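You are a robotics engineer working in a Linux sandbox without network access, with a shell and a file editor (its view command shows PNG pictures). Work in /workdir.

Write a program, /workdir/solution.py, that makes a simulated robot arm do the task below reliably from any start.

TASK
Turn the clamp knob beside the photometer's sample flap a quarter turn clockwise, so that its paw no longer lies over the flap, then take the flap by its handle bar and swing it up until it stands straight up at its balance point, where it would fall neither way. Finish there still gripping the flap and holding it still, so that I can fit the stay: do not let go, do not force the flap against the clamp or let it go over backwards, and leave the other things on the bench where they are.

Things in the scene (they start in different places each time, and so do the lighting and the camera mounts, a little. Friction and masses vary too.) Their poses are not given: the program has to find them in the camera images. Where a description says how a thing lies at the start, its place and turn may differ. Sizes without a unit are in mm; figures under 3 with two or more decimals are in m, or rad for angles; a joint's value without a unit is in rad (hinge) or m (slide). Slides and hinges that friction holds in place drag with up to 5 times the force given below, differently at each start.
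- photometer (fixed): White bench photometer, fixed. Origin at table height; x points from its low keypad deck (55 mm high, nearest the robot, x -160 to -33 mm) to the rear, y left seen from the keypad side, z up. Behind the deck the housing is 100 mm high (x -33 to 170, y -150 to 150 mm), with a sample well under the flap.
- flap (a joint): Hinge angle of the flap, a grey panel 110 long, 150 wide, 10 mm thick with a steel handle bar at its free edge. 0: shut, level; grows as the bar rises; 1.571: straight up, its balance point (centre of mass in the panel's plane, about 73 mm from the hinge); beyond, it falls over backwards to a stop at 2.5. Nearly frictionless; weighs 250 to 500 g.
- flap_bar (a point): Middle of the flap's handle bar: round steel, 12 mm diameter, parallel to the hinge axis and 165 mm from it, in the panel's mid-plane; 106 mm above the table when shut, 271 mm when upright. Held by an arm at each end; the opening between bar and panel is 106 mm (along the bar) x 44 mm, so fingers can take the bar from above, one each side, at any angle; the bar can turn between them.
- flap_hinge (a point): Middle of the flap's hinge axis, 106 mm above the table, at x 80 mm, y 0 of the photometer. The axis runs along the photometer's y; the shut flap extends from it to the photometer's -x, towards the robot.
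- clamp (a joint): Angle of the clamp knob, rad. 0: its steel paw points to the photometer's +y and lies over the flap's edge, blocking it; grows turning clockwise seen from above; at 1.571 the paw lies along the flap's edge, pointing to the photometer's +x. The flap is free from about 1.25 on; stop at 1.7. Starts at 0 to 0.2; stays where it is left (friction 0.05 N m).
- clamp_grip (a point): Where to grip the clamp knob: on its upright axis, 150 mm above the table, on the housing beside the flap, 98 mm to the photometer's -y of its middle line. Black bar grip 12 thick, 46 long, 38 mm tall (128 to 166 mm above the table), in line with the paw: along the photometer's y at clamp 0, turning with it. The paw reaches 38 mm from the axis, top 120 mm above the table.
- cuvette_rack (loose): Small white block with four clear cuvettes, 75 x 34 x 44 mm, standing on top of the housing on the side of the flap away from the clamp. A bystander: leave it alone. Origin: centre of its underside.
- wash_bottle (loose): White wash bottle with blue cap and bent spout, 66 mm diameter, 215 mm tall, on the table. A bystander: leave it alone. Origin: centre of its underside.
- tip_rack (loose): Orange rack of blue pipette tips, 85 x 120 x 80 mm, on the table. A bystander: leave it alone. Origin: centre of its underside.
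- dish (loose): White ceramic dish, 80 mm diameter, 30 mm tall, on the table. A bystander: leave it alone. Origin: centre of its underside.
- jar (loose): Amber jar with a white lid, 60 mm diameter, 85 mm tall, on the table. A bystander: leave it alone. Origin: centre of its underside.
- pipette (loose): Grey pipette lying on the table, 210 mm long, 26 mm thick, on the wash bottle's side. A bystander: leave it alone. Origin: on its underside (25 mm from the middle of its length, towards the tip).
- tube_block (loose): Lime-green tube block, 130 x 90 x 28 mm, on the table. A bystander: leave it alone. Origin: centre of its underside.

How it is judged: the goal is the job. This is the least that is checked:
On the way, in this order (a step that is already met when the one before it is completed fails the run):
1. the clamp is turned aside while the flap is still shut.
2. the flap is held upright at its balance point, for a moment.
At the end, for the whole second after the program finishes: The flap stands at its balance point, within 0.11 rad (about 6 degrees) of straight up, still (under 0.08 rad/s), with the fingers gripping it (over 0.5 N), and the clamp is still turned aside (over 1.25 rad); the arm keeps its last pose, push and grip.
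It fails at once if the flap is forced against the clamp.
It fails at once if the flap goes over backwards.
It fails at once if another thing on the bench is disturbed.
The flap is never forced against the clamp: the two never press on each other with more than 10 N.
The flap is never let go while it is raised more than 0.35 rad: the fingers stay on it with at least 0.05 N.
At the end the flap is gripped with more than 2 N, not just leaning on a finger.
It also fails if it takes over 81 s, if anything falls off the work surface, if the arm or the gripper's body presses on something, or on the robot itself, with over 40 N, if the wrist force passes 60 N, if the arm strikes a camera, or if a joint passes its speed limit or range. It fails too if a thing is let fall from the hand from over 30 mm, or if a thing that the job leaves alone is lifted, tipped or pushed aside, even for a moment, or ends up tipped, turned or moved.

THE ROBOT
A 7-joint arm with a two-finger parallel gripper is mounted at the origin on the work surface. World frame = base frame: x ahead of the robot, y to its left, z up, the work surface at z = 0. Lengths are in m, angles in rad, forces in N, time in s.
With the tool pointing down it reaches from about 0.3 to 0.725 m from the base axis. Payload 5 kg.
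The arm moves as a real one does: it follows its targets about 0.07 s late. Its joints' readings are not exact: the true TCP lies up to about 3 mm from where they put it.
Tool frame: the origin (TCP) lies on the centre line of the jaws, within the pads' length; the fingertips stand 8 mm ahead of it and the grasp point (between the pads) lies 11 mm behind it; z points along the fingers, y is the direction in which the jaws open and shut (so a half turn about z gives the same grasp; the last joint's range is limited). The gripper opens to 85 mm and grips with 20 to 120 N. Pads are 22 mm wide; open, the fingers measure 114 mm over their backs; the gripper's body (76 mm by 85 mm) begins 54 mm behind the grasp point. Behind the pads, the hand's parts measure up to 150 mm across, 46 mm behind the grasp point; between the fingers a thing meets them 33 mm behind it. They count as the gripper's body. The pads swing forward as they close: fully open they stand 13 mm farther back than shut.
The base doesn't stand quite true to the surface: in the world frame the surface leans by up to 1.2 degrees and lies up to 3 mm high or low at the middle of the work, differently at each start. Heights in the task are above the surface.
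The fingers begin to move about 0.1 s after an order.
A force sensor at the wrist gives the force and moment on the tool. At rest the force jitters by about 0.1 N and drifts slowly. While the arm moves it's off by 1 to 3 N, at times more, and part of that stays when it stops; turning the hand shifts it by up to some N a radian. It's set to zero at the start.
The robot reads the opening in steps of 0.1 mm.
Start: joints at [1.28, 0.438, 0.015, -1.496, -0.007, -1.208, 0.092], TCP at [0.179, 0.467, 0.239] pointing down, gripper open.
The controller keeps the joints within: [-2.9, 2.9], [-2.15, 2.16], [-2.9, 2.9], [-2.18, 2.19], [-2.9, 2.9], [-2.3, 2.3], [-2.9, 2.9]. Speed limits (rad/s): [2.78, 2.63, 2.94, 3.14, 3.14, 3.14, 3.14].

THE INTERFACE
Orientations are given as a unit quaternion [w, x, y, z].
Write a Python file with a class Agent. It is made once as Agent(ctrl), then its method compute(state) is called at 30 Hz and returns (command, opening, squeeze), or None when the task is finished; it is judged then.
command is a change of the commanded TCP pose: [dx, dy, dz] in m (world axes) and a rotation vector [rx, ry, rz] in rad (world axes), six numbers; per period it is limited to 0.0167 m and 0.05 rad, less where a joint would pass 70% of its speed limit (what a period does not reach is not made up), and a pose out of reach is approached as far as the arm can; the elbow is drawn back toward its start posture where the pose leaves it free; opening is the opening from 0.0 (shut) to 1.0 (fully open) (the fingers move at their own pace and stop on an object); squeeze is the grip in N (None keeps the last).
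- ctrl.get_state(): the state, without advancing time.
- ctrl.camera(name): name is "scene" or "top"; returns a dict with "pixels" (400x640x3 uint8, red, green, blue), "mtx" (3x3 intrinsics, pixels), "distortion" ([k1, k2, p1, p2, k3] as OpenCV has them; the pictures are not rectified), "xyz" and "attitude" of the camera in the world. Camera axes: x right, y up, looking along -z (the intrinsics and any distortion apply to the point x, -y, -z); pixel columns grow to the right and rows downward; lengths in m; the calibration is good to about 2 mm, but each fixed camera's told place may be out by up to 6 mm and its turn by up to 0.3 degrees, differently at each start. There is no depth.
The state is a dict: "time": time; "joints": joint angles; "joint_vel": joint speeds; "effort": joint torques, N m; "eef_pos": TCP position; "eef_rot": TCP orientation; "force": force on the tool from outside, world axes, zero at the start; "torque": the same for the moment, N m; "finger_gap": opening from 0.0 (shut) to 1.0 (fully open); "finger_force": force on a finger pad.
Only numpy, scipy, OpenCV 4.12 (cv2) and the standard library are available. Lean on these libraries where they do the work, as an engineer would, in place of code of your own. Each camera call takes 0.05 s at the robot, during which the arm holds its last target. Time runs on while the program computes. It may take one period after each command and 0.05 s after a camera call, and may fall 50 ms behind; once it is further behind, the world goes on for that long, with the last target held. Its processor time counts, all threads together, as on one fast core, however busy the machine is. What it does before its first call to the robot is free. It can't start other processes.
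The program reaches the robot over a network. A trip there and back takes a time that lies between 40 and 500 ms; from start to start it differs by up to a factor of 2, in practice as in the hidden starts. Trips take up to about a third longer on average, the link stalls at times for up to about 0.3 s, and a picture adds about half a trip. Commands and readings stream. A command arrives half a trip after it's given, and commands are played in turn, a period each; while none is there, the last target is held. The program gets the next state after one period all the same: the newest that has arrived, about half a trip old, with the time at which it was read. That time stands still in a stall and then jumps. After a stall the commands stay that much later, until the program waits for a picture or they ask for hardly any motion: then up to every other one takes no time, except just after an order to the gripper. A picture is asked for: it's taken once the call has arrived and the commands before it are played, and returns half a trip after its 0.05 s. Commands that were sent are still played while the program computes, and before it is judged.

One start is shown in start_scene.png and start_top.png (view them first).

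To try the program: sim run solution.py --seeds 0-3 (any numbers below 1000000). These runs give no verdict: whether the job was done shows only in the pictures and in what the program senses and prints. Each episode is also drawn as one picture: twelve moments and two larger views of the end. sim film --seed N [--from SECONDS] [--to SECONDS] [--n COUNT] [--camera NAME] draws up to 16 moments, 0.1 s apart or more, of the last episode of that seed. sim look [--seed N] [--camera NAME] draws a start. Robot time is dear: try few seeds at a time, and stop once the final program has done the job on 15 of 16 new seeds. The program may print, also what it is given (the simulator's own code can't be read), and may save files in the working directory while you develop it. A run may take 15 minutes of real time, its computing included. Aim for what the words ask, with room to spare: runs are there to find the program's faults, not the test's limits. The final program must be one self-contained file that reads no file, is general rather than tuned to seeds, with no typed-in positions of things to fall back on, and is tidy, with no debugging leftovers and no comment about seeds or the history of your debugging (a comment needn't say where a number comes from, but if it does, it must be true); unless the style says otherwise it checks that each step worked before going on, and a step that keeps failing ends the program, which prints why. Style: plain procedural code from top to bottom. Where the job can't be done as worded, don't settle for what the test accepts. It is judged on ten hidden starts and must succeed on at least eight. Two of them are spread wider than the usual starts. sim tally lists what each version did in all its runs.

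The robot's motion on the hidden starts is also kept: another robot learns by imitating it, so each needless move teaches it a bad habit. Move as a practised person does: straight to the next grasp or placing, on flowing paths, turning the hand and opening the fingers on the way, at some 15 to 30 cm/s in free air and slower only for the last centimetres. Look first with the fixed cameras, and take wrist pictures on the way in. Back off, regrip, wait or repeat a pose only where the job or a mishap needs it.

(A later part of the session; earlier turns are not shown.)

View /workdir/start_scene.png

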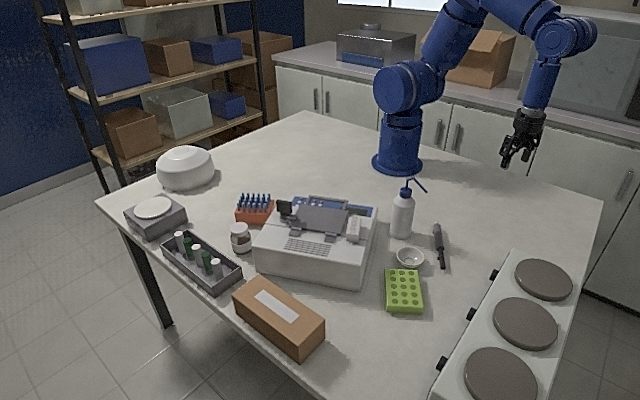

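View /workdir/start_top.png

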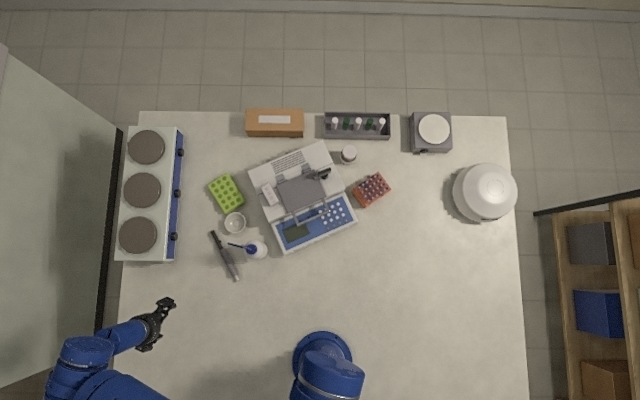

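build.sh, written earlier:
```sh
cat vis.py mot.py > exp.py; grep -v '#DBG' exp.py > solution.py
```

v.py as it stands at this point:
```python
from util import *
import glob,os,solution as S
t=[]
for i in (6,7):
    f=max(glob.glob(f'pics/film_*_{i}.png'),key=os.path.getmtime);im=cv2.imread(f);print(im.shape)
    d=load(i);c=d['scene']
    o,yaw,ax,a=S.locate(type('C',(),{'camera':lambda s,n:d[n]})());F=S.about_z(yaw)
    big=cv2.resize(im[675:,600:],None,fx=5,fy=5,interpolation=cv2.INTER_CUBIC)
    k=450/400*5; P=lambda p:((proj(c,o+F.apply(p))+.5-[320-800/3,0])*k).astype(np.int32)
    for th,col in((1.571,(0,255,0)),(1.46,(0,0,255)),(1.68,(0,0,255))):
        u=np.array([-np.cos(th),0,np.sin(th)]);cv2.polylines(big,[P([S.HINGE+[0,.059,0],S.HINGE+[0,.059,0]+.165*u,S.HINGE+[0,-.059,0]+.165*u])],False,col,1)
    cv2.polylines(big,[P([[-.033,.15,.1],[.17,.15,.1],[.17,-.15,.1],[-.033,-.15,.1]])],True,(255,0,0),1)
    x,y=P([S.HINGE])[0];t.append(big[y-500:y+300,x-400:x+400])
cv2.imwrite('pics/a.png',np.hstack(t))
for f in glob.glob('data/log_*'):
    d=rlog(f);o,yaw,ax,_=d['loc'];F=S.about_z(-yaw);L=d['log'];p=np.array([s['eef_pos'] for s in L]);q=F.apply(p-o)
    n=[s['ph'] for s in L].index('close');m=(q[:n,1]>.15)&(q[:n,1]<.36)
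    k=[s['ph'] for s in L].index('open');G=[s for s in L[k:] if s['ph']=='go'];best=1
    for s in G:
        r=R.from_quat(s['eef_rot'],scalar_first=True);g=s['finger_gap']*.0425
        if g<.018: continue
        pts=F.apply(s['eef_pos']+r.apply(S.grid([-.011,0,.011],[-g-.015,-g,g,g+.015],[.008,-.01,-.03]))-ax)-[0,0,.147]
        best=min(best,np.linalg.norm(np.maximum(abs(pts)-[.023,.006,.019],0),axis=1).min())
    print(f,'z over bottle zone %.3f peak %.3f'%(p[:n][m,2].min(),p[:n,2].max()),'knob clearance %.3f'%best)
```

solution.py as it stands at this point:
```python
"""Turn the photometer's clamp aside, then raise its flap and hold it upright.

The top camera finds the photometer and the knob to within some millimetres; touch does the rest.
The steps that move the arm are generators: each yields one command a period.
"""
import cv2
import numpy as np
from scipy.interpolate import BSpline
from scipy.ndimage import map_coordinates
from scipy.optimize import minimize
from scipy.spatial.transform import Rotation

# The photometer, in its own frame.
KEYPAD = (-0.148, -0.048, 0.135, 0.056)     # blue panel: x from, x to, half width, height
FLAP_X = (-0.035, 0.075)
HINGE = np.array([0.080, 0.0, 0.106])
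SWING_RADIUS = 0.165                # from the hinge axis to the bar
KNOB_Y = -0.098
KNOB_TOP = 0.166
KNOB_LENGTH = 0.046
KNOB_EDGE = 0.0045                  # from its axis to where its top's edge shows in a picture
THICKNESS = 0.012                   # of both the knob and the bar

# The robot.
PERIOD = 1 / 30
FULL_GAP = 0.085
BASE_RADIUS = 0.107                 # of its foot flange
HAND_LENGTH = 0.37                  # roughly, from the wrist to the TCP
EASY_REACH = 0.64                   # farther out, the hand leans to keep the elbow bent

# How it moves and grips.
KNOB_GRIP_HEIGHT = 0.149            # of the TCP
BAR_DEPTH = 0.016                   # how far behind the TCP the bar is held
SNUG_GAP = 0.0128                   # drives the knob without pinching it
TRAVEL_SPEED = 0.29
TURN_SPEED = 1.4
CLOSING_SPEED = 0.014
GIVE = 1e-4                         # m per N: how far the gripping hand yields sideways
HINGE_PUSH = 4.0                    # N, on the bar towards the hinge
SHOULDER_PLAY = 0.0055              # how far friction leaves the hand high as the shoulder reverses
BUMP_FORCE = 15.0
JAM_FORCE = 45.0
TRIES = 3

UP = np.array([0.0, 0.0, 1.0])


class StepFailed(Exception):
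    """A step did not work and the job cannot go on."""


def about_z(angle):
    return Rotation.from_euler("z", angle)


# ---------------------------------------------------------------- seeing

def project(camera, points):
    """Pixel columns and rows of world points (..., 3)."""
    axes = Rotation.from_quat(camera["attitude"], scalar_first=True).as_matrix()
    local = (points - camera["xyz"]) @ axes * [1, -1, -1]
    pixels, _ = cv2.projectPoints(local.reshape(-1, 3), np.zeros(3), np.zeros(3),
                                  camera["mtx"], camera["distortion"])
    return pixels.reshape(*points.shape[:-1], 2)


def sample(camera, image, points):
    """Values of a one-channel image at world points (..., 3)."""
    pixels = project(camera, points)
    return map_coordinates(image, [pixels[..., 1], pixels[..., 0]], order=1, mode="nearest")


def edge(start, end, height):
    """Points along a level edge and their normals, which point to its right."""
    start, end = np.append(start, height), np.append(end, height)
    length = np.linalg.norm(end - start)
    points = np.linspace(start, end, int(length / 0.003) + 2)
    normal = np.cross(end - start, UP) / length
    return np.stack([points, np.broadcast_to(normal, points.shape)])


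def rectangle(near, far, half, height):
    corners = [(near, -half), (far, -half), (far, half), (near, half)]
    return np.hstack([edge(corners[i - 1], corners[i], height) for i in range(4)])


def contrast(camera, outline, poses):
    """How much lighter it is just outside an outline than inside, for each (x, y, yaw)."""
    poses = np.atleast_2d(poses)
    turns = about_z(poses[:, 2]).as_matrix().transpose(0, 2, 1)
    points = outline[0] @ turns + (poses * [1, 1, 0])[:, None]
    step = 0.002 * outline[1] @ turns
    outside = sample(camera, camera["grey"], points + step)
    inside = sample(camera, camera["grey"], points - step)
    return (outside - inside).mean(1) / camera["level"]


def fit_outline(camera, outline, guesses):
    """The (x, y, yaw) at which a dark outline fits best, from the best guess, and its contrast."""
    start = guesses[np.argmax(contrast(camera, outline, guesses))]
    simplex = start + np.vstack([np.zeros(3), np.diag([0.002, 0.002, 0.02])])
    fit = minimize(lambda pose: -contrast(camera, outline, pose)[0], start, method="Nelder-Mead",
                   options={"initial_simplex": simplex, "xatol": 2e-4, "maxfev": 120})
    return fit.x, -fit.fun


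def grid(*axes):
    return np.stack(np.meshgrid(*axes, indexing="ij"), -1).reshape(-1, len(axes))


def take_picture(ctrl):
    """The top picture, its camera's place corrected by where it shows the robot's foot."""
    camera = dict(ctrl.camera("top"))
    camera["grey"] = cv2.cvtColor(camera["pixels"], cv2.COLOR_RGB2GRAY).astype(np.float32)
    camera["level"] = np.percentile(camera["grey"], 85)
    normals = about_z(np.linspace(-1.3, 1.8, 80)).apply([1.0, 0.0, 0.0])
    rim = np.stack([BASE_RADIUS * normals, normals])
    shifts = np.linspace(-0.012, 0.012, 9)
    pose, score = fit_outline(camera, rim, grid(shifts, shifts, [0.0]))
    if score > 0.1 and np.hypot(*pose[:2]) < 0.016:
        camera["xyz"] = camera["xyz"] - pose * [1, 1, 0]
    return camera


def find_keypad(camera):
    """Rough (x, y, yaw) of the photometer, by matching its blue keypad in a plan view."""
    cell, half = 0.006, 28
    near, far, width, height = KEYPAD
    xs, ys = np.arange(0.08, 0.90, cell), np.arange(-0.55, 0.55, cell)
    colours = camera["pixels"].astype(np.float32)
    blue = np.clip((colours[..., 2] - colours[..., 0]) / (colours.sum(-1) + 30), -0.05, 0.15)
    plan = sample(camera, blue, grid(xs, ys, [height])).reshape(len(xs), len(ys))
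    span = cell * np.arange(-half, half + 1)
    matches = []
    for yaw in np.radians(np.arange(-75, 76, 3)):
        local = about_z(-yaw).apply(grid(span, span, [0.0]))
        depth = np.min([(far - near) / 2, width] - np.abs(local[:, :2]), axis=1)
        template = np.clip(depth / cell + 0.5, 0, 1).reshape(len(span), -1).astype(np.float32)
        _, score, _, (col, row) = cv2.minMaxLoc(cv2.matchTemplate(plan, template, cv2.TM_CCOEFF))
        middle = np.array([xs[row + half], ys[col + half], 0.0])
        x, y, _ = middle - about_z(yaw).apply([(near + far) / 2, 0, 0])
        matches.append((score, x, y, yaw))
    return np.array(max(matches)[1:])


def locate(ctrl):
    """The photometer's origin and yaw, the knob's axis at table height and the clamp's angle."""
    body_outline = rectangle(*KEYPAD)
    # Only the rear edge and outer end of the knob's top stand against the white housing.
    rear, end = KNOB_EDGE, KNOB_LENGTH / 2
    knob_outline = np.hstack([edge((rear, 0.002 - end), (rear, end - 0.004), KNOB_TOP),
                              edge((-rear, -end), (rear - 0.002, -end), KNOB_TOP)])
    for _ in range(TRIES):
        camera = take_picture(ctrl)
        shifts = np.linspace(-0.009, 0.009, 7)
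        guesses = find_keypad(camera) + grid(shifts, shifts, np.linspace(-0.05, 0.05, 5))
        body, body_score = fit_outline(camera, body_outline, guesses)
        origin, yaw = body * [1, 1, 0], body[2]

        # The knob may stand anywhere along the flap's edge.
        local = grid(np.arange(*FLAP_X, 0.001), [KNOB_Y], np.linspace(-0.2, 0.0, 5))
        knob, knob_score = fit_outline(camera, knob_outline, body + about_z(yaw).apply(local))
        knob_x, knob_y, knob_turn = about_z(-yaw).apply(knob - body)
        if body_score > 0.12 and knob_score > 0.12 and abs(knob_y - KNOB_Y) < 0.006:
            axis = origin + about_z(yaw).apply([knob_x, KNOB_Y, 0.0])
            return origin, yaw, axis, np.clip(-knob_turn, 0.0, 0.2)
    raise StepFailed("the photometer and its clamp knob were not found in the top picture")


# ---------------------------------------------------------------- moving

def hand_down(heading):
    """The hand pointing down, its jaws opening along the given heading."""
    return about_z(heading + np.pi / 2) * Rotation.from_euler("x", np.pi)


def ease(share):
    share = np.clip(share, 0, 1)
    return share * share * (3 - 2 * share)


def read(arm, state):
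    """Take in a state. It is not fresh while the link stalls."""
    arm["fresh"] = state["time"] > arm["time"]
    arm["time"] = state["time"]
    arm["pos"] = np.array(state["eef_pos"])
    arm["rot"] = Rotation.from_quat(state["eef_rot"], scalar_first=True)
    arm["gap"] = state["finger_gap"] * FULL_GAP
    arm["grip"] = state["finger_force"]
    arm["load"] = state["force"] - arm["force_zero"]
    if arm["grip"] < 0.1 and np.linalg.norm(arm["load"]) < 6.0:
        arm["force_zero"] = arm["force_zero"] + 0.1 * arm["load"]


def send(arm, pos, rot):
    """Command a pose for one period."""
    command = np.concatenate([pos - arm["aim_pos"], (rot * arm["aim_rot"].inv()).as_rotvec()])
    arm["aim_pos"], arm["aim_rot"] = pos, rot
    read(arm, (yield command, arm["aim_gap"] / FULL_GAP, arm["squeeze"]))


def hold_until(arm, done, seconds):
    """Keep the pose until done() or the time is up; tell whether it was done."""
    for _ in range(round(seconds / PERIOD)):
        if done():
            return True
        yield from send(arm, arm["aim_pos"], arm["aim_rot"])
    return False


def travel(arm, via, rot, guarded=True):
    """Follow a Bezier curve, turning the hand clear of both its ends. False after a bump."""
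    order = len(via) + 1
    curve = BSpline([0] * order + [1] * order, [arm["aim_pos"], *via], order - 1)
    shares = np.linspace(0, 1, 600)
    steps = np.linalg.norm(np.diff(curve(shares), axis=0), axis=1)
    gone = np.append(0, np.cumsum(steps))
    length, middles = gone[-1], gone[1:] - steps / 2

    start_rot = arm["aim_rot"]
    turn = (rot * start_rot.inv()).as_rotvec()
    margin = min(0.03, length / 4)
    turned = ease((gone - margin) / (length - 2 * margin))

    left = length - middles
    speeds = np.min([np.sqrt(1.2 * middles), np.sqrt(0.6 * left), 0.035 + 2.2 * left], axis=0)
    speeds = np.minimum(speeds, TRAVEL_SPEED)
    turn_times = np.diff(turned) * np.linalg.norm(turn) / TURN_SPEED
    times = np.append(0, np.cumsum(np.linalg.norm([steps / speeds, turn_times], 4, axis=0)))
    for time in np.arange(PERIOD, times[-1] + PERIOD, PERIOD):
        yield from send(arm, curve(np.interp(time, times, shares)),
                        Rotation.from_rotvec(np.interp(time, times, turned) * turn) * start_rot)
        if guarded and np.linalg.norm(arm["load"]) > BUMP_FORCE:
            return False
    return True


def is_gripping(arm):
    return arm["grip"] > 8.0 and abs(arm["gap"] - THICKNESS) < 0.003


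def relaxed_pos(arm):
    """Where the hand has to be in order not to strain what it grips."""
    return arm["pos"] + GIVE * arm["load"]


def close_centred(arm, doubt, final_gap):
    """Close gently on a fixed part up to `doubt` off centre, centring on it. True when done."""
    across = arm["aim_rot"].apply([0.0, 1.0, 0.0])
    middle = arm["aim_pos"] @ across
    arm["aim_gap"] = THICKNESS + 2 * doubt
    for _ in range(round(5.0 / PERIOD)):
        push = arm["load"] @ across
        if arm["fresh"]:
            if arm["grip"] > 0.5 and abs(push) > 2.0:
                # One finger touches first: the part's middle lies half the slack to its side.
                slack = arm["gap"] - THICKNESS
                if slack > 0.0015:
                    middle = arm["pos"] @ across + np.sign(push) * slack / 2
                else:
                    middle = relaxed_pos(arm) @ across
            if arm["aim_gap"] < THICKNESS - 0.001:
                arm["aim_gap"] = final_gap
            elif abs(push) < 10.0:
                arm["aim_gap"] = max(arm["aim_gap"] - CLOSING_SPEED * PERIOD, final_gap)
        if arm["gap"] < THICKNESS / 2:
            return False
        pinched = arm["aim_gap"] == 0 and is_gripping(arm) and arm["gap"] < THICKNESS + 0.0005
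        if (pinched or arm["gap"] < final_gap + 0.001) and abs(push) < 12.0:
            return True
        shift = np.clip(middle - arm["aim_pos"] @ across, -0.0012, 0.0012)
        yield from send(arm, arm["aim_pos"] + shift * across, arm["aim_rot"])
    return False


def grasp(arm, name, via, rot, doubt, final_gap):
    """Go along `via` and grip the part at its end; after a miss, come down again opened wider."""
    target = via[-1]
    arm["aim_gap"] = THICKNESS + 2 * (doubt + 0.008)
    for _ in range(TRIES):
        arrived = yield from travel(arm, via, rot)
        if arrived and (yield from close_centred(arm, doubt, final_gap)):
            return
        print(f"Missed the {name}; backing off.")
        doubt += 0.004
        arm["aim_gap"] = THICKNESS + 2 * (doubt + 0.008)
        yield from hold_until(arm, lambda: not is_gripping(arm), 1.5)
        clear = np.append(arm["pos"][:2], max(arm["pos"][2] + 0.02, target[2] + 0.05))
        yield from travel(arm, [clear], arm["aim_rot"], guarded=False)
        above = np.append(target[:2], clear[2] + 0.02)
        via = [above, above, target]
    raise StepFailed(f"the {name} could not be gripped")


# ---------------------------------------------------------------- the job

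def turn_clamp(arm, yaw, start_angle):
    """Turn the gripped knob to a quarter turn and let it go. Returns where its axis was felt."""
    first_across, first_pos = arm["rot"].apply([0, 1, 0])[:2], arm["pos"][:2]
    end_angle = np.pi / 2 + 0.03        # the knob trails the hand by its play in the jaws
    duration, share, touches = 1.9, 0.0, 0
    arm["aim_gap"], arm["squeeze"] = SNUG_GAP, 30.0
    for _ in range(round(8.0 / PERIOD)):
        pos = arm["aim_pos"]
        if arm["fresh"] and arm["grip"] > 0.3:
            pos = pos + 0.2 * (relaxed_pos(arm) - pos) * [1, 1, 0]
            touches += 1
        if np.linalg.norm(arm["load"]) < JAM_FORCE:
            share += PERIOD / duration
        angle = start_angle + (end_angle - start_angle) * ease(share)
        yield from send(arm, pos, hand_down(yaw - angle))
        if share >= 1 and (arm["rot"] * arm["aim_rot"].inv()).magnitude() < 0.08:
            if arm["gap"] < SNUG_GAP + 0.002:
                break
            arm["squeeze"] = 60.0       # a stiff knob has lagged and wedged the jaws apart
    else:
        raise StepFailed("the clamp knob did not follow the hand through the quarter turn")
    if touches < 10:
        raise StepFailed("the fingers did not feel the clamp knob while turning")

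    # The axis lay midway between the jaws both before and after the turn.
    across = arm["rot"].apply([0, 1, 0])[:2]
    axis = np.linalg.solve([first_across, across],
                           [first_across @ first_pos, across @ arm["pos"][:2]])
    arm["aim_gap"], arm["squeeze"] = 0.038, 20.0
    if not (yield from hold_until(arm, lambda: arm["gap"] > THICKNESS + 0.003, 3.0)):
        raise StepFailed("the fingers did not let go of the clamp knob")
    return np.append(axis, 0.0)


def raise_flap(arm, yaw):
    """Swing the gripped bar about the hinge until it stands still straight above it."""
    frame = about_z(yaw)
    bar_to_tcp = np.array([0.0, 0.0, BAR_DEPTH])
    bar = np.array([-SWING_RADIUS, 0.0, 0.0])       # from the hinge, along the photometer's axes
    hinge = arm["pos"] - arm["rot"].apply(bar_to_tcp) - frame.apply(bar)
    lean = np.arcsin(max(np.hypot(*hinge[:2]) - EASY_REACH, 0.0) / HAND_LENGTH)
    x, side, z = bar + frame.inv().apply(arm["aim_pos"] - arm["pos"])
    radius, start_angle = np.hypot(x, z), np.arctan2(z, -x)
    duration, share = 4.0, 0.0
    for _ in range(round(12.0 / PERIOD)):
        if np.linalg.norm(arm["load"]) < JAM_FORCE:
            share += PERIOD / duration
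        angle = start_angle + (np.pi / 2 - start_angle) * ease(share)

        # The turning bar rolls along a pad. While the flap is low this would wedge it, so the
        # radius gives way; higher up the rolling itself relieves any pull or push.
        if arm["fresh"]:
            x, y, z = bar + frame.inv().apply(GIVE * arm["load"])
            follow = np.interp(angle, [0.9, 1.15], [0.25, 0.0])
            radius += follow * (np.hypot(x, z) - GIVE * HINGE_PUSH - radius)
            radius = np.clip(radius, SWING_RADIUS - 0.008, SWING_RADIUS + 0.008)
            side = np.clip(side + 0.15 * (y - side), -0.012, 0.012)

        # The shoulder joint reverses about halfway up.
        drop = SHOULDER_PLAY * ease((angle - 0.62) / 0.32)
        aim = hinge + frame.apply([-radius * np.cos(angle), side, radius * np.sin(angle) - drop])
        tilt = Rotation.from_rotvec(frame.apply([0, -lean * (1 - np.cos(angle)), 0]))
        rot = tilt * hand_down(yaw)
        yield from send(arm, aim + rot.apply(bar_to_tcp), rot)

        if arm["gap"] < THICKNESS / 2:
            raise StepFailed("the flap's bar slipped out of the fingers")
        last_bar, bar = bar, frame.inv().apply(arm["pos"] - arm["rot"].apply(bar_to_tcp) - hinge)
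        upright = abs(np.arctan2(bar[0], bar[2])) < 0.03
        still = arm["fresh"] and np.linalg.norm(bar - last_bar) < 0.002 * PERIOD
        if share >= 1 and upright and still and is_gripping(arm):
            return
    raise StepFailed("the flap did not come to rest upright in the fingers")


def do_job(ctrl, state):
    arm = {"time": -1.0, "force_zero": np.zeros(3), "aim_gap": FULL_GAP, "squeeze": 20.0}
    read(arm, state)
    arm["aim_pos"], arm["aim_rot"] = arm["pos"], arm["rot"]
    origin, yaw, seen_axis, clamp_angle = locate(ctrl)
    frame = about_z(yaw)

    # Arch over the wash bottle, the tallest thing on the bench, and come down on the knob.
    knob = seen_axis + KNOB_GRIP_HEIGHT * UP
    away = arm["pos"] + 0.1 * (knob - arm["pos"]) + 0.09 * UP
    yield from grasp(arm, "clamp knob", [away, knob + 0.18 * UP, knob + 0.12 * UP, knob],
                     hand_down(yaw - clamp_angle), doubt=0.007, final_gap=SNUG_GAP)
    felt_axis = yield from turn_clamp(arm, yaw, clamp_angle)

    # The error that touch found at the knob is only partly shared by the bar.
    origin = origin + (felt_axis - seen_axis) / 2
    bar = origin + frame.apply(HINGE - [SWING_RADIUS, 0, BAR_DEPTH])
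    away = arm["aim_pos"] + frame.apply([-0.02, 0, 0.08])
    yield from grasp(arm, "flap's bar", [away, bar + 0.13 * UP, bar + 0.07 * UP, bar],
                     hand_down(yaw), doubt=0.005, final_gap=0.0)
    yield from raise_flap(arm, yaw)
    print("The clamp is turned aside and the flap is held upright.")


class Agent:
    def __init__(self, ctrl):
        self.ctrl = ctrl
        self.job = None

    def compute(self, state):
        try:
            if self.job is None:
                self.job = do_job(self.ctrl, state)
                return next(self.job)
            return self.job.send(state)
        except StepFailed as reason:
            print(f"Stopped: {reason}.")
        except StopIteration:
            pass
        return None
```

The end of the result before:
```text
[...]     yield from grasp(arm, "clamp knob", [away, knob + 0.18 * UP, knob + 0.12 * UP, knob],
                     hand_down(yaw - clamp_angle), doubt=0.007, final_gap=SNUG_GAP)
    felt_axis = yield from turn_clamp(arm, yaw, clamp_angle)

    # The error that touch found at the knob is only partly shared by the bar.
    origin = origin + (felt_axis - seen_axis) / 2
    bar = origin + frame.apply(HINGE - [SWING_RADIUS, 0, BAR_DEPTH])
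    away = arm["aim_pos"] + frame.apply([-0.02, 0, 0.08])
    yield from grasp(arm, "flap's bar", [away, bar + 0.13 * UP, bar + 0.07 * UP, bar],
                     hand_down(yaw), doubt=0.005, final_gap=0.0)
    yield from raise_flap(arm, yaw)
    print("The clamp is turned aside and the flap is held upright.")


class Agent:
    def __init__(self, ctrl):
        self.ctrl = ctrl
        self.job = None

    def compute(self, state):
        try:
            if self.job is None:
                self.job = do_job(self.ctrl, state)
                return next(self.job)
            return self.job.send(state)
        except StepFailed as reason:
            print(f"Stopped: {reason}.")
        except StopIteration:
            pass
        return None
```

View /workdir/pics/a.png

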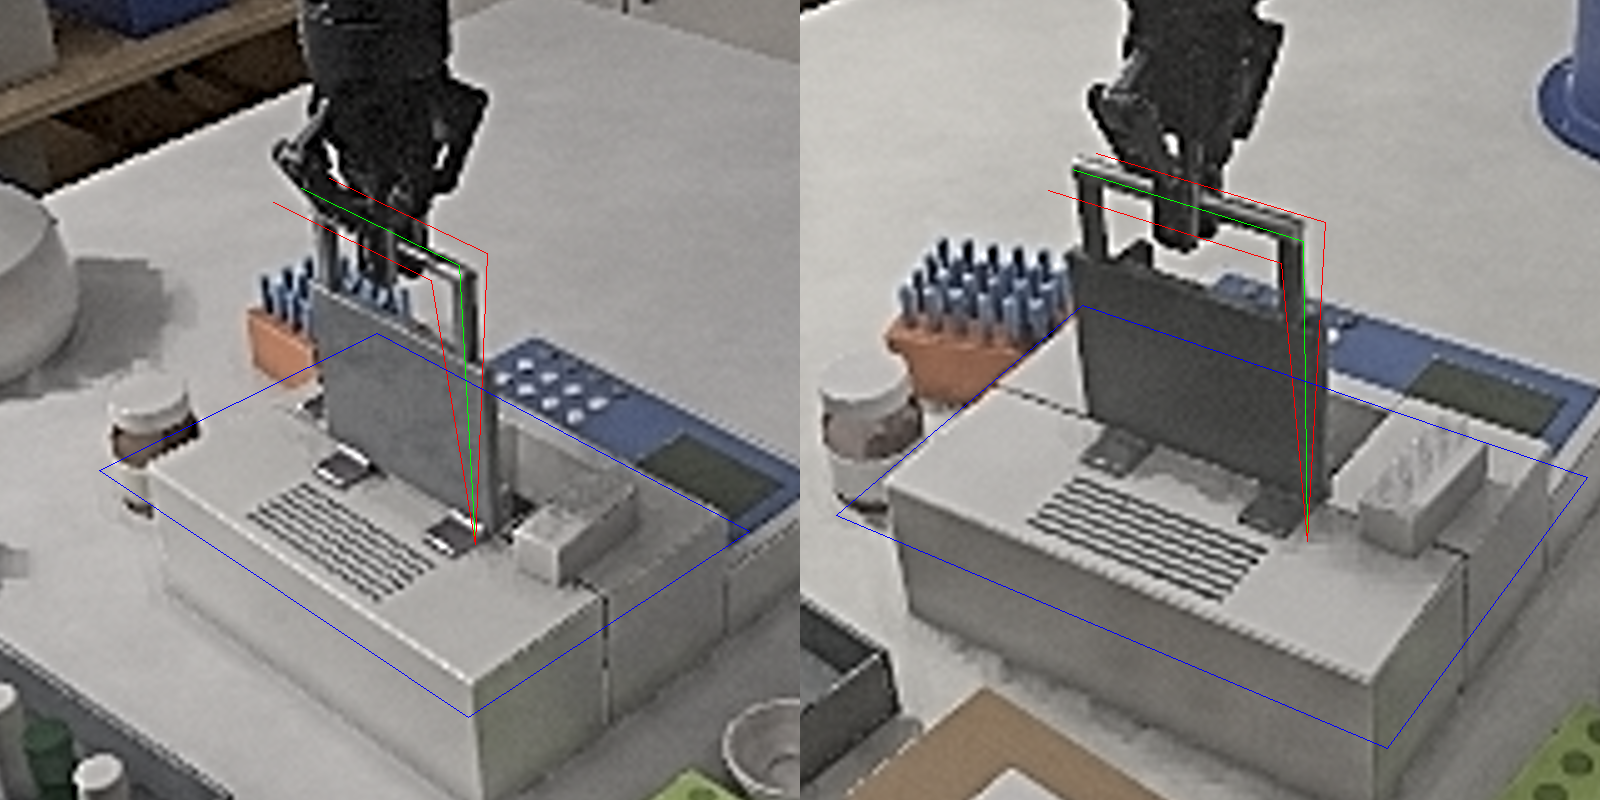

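```bash
cd /workdir; sed -i 's/frame.apply(\[-0.02, 0, 0.08\])/frame.apply([-0.01, 0, 0.095])/; s/margin = min(0.03, /margin = min(0.035, /' mot.py; sed -i 's/how far the gripping hand yields sideways/how far the gripping hand yields to a load/' vis.py; sh build.sh; rm data/log_*
python3 - <<'E'
s=open('exp.py').read()
s=s.replace("    target = via[-1]\n","    target = via[-1]\n    if final_gap==0: via=via[:-1]+[target+0.04*UP]\n")
open('miss.py','w').write(s)
E
sim run miss.py --seeds 10; sim run solution.py --seeds 100-107
```

```text
seed 10: ran (19.51 s, 0.1 s of it while the program computed)
  peaks (forces smoothed over 0.04 s; joint_speed as a share of its limit): {'wrist_N': 32.4, 'joint_speed': 0.38}
  printed:
    base [-0.0008  0.0019 -0.015 ] 0.34925028681755066
    body [0.5646 0.0195 0.1524] 0.256 knob [ 0.0122 -0.0982 -0.1008  0.4446]
    data/log_0.565_0.019.pkl
    touches 57
    knob felt-seen [0.9 1.  0. ]
    Missed the flap's bar; backing off.
    bar felt-aim [0.6 0.3 0.5]
    end [1.3, -0.8, 166.7] load [-0.4 -3.3 11.8] grip 21.4 lean 0.01
    The clamp is turned aside and the flap is held upright.
seed 10 drawn, picture: /workdir/pics/film_41_10.png
1 run
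seed 100: ran (17.02 s, 0.1 s of it while the program computed)
  peaks (forces smoothed over 0.04 s; joint_speed as a share of its limit): {'wrist_N': 23.39, 'joint_speed': 0.38}
  printed:
    The clamp is turned aside and the flap is held upright.
seed 101: ran (16.76 s, 0.11 s of it while the program computed)
  peaks (forces smoothed over 0.04 s; joint_speed as a share of its limit): {'wrist_N': 25.62, 'joint_speed': 0.36}
  printed:
    The clamp is turned aside and the flap is held upright.
seed 102: ran (16.45 s, 0.12 s of it while the program computed)
  peaks (forces smoothed over 0.04 s; joint_speed as a share of its limit): {'wrist_N': 32.24, 'joint_speed': 0.34}
  printed:
    The clamp is turned aside and the flap is held upright.
seed 103: ran (16.7 s, 0.11 s of it while the program computed)
  peaks (forces smoothed over 0.04 s; joint_speed as a share of its limit): {'wrist_N': 18.13, 'joint_speed': 0.38}
  printed:
    The clamp is turned aside and the flap is held upright.
seed 104: ran (17.22 s, 0.1 s of it while the program computed)
  peaks (forces smoothed over 0.04 s; joint_speed as a share of its limit): {'wrist_N': 21.36, 'joint_speed': 0.38}
  printed:
    The clamp is turned aside and the flap is held upright.
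seed 105: ran (16.24 s, 0.11 s of it while the program computed)
  peaks (forces smoothed over 0.04 s; joint_speed as a share of its limit): {'wrist_N': 28.85, 'joint_speed': 0.37}
  printed:
    The clamp is turned aside and the flap is held upright.
seed 106: ran (17.97 s, 0.1 s of it while the program computed)
  peaks (forces smoothed over 0.04 s; joint_speed as a share of its limit): {'wrist_N': 39.25, 'joint_speed': 0.38}
  printed:
    The clamp is turned aside and the flap is held upright.
seed 107: ran (16.75 s, 0.09 s of it while the program computed)
  peaks (forces smoothed over 0.04 s; joint_speed as a share of its limit): {'wrist_N': 24.12, 'joint_speed': 0.38}
  printed:
    The clamp is turned aside and the flap is held upright.
seed 100 drawn, picture: /workdir/pics/film_49_100.png
seed 101 drawn, picture: /workdir/pics/film_49_101.png
seed 102 drawn, picture: /workdir/pics/film_49_102.png
seed 103 drawn, picture: /workdir/pics/film_49_103.png
seed 104 drawn, picture: /workdir/pics/film_49_104.png
seed 105 drawn, picture: /workdir/pics/film_49_105.png
seed 106 drawn, picture: /workdir/pics/film_49_106.png
seed 107 drawn, picture: /workdir/pics/film_49_107.png
8 run
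```

```bash
cd /workdir; sim run solution.py --seeds 108-115 | grep -v 'drawn\|printed'; cat > v.py <<'E'
import cv2,glob,numpy as np
t=[]
for i in range(100,116):
    im=cv2.imread(glob.glob(f'pics/film_*_{i}.png')[0])
    a=cv2.resize(im[:225,:300],(600,450),interpolation=cv2.INTER_CUBIC)[130:350,170:430];b=im[675:,600:][130:350,170:430]
    t.append(cv2.putText(cv2.resize(np.hstack([a,b]),None,fx=1.7,fy=1.7,interpolation=cv2.INTER_CUBIC),str(i),(5,25),0,.8,(0,0,255),2))
for k in (0,1): cv2.imwrite(f'pics/e{k}.png',np.vstack([np.hstack(t[8*k+j:8*k+j+2]) for j in (0,2,4,6)]))
E
python3 v.py; sim film --seed 106 --from 5 --to 15 --n 6 --camera scene; sim tally
```

View /workdir/pics/e0.png

View /workdir/pics/e1.png

```text
seed 108: ran (16.62 s, 0.1 s of it while the program computed)
  peaks (forces smoothed over 0.04 s; joint_speed as a share of its limit): {'wrist_N': 23.81, 'joint_speed': 0.36}
    The clamp is turned aside and the flap is held upright.
seed 109: ran (16.94 s, 0.11 s of it while the program computed)
  peaks (forces smoothed over 0.04 s; joint_speed as a share of its limit): {'wrist_N': 28.29, 'joint_speed': 0.37}
    The clamp is turned aside and the flap is held upright.
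seed 110: ran (16.98 s, 0.11 s of it while the program computed)
  peaks (forces smoothed over 0.04 s; joint_speed as a share of its limit): {'wrist_N': 24.26, 'joint_speed': 0.39}
    The clamp is turned aside and the flap is held upright.
seed 111: ran (16.99 s, 0.09 s of it while the program computed)
  peaks (forces smoothed over 0.04 s; joint_speed as a share of its limit): {'wrist_N': 24.07, 'joint_speed': 0.37}
    The clamp is turned aside and the flap is held upright.
seed 112: ran (15.75 s, 0.1 s of it while the program computed)
  peaks (forces smoothed over 0.04 s; joint_speed as a share of its limit): {'wrist_N': 26.76, 'joint_speed': 0.35}
    The clamp is turned aside and the flap is held upright.
seed 113: ran (16.78 s, 0.1 s of it while the program computed)
  peaks (forces smoothed over 0.04 s; joint_speed as a share of its limit): {'wrist_N': 22.92, 'joint_speed': 0.39}
    The clamp is turned aside and the flap is held upright.
seed 114: ran (16.62 s, 0.1 s of it while the program computed)
  peaks (forces smoothed over 0.04 s; joint_speed as a share of its limit): {'wrist_N': 19.34, 'joint_speed': 0.39}
    The clamp is turned aside and the flap is held upright.
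seed 115: ran (16.55 s, 0.1 s of it while the program computed)
  peaks (forces smoothed over 0.04 s; joint_speed as a share of its limit): {'wrist_N': 32.79, 'joint_speed': 0.36}
    The clamp is turned aside and the flap is held upright.
8 run
picture: /workdir/pics/part_0_106.png
version 1, grab.py: 8 runs, on seeds 0-7; peak wrist force 0 N, highest fall 0 mm, largest shift of a thing to be left alone 0 mm
version 2, exp.py: 1 runs, on seeds 7; peak wrist force 60 N, highest fall 0 mm, largest shift of a thing to be left alone 0 mm
version 3, exp.py: 1 runs, on seeds 7; peak wrist force 58 N, highest fall 0 mm, largest shift of a thing to be left alone 0 mm
version 4, exp.py: 4 runs, on seeds 4-7; peak wrist force 59 N, highest fall 0 mm, largest shift of a thing to be left alone 0 mm
version 5, exp.py: 5 runs, on seeds 3-7; peak wrist force 57 N, highest fall 0 mm, largest shift of a thing to be left alone 0 mm
version 6, exp.py: 6 runs, on seeds 4-9; peak wrist force 54 N, highest fall 0 mm, largest shift of a thing to be left alone 0 mm
version 7, exp.py: 4 runs, on seeds 6-9; peak wrist force 60 N, highest fall 0 mm, largest shift of a thing to be left alone 0 mm
version 8, exp.py: 4 runs, on seeds 6-9; peak wrist force 45 N, highest fall 0 mm, largest shift of a thing to be left alone 0 mm
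version 9, exp.py: 6 runs, on seeds 6-11; peak wrist force 34 N, highest fall 0 mm, largest shift of a thing to be left alone 0 mm
version 10, miss.py: 1 runs, on seeds 10; peak wrist force 68 N, highest fall 0 mm, largest shift of a thing to be left alone 0 mm
version 11, miss.py: 1 runs, on seeds 10; peak wrist force 32 N, highest fall 0 mm, largest shift of a thing to be left alone 0 mm
version 12, solution.py as it stands: 16 runs, on seeds 100-115; peak wrist force 39 N, highest fall 0 mm, largest shift of a thing to be left alone 0 mm
```

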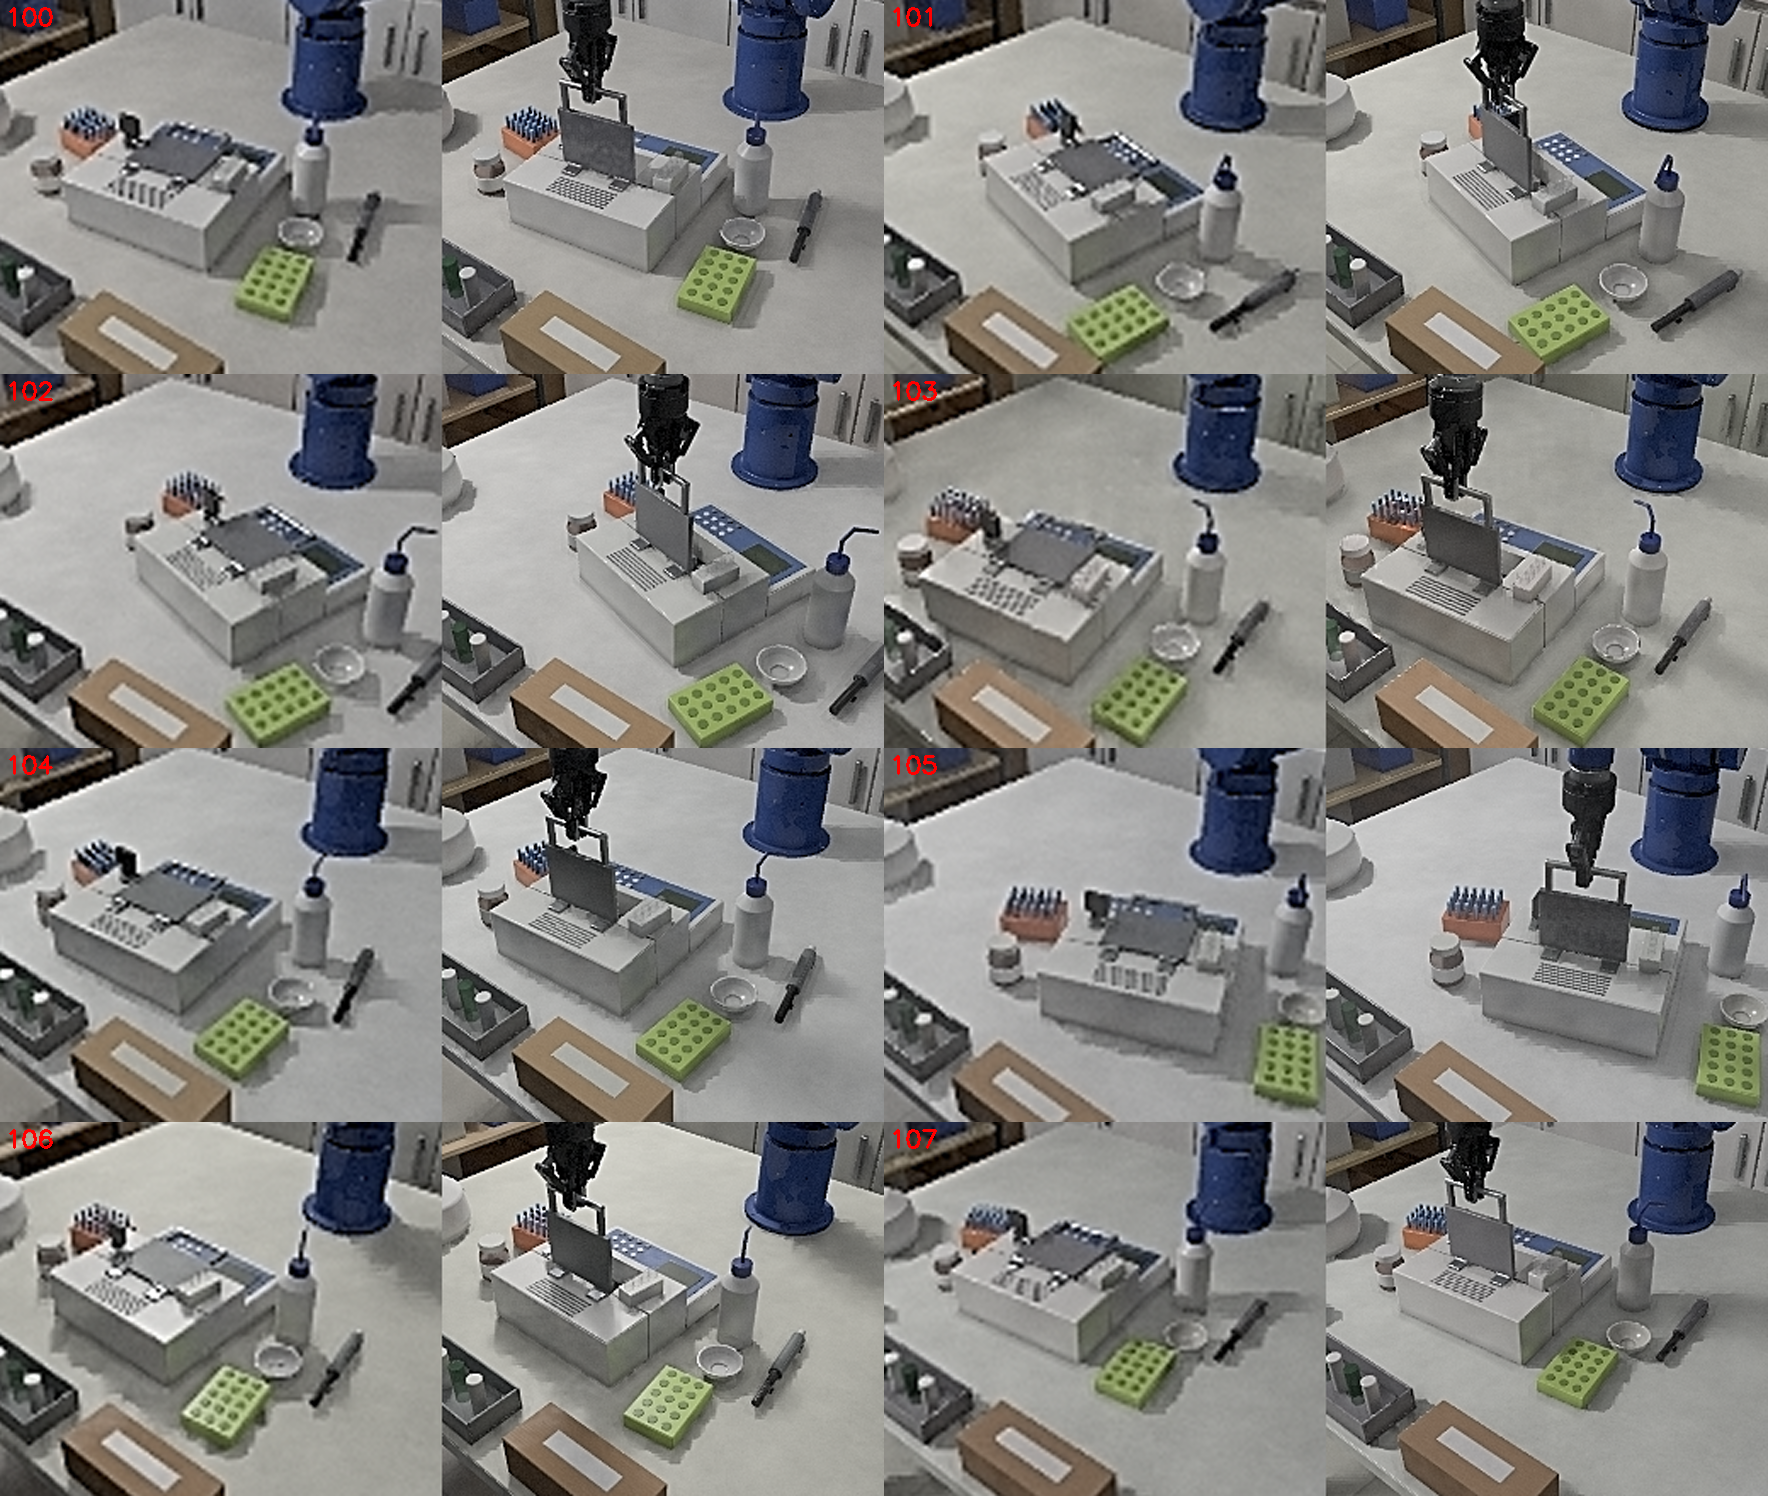

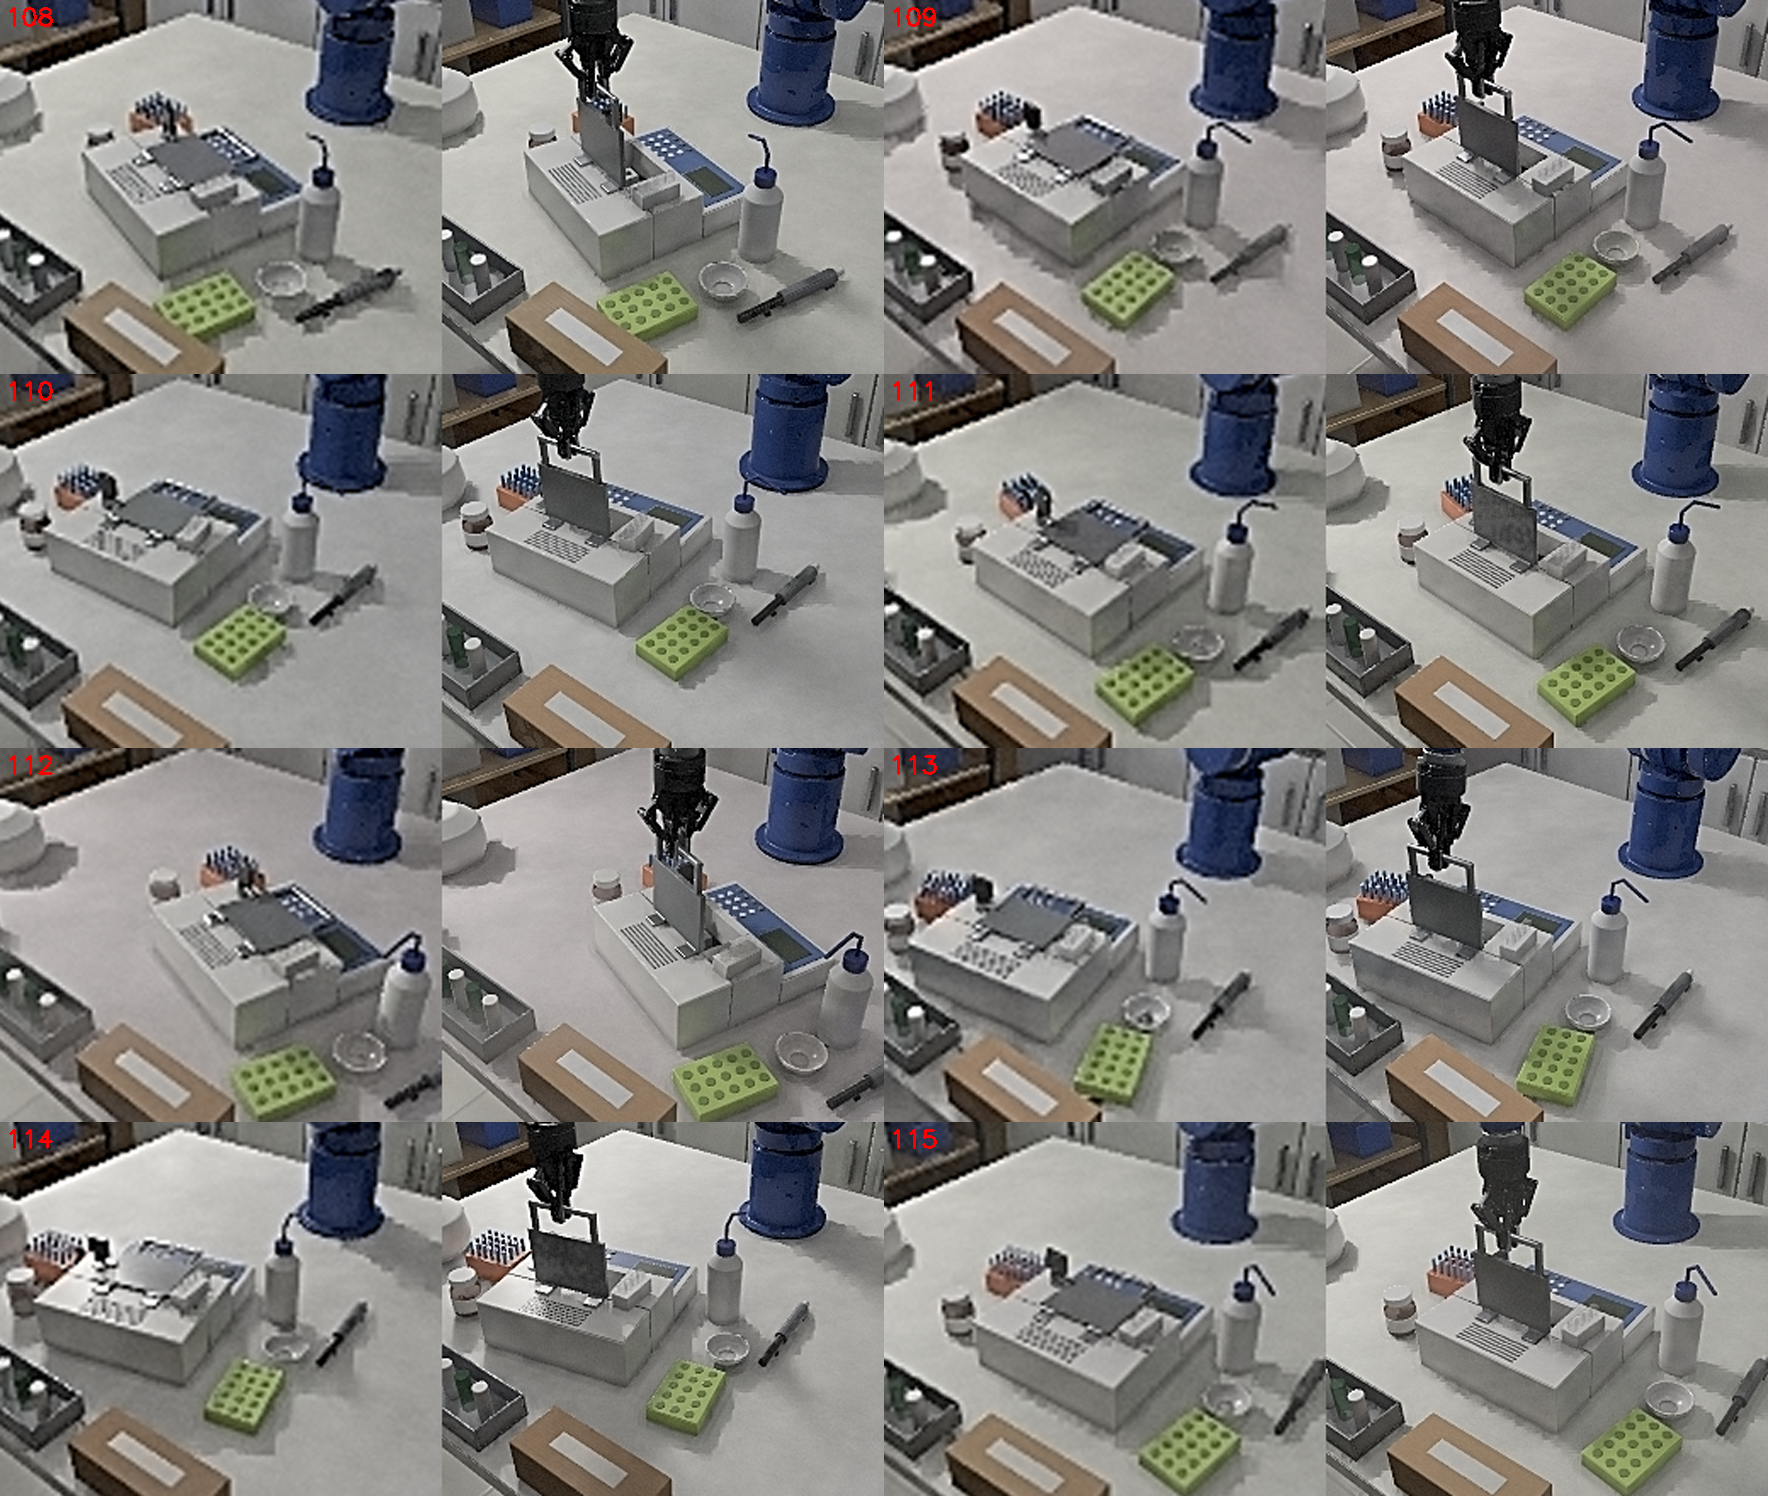

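View /workdir/pics/part_0_106.png

```bash
cd /workdir; grep -nE 'DBG|pickle|open\(|seed|LOG|PH\[' solution.py; wc -l solution.py; tail -22 solution.py; sim tally | tail -1
```

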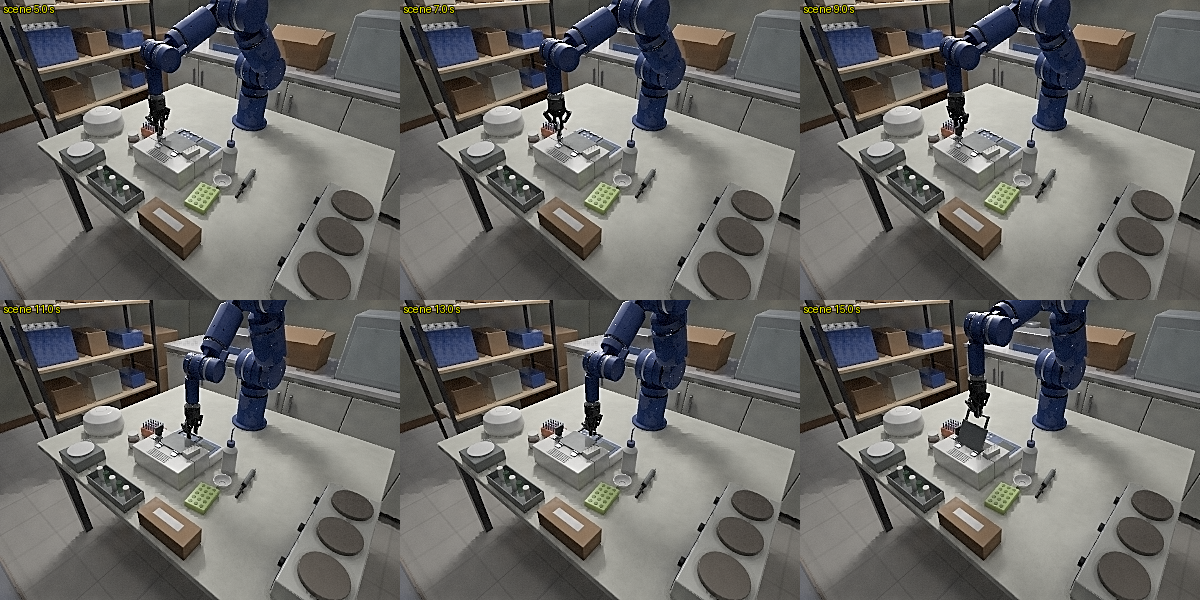

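```text
411 solution.py
    yield from grasp(arm, "flap's bar", [away, bar + 0.13 * UP, bar + 0.07 * UP, bar],
                     hand_down(yaw), doubt=0.005, final_gap=0.0)
    yield from raise_flap(arm, yaw)
    print("The clamp is turned aside and the flap is held upright.")


class Agent:
    def __init__(self, ctrl):
        self.ctrl = ctrl
        self.job = None

    def compute(self, state):
        try:
            if self.job is None:
                self.job = do_job(self.ctrl, state)
                return next(self.job)
            return self.job.send(state)
        except StepFailed as reason:
            print(f"Stopped: {reason}.")
        except StopIteration:
            pass
        return None
version 12, solution.py as it stands: 16 runs, on seeds 100-115; peak wrist force 39 N, highest fall 0 mm, largest shift of a thing to be left alone 0 mm
```

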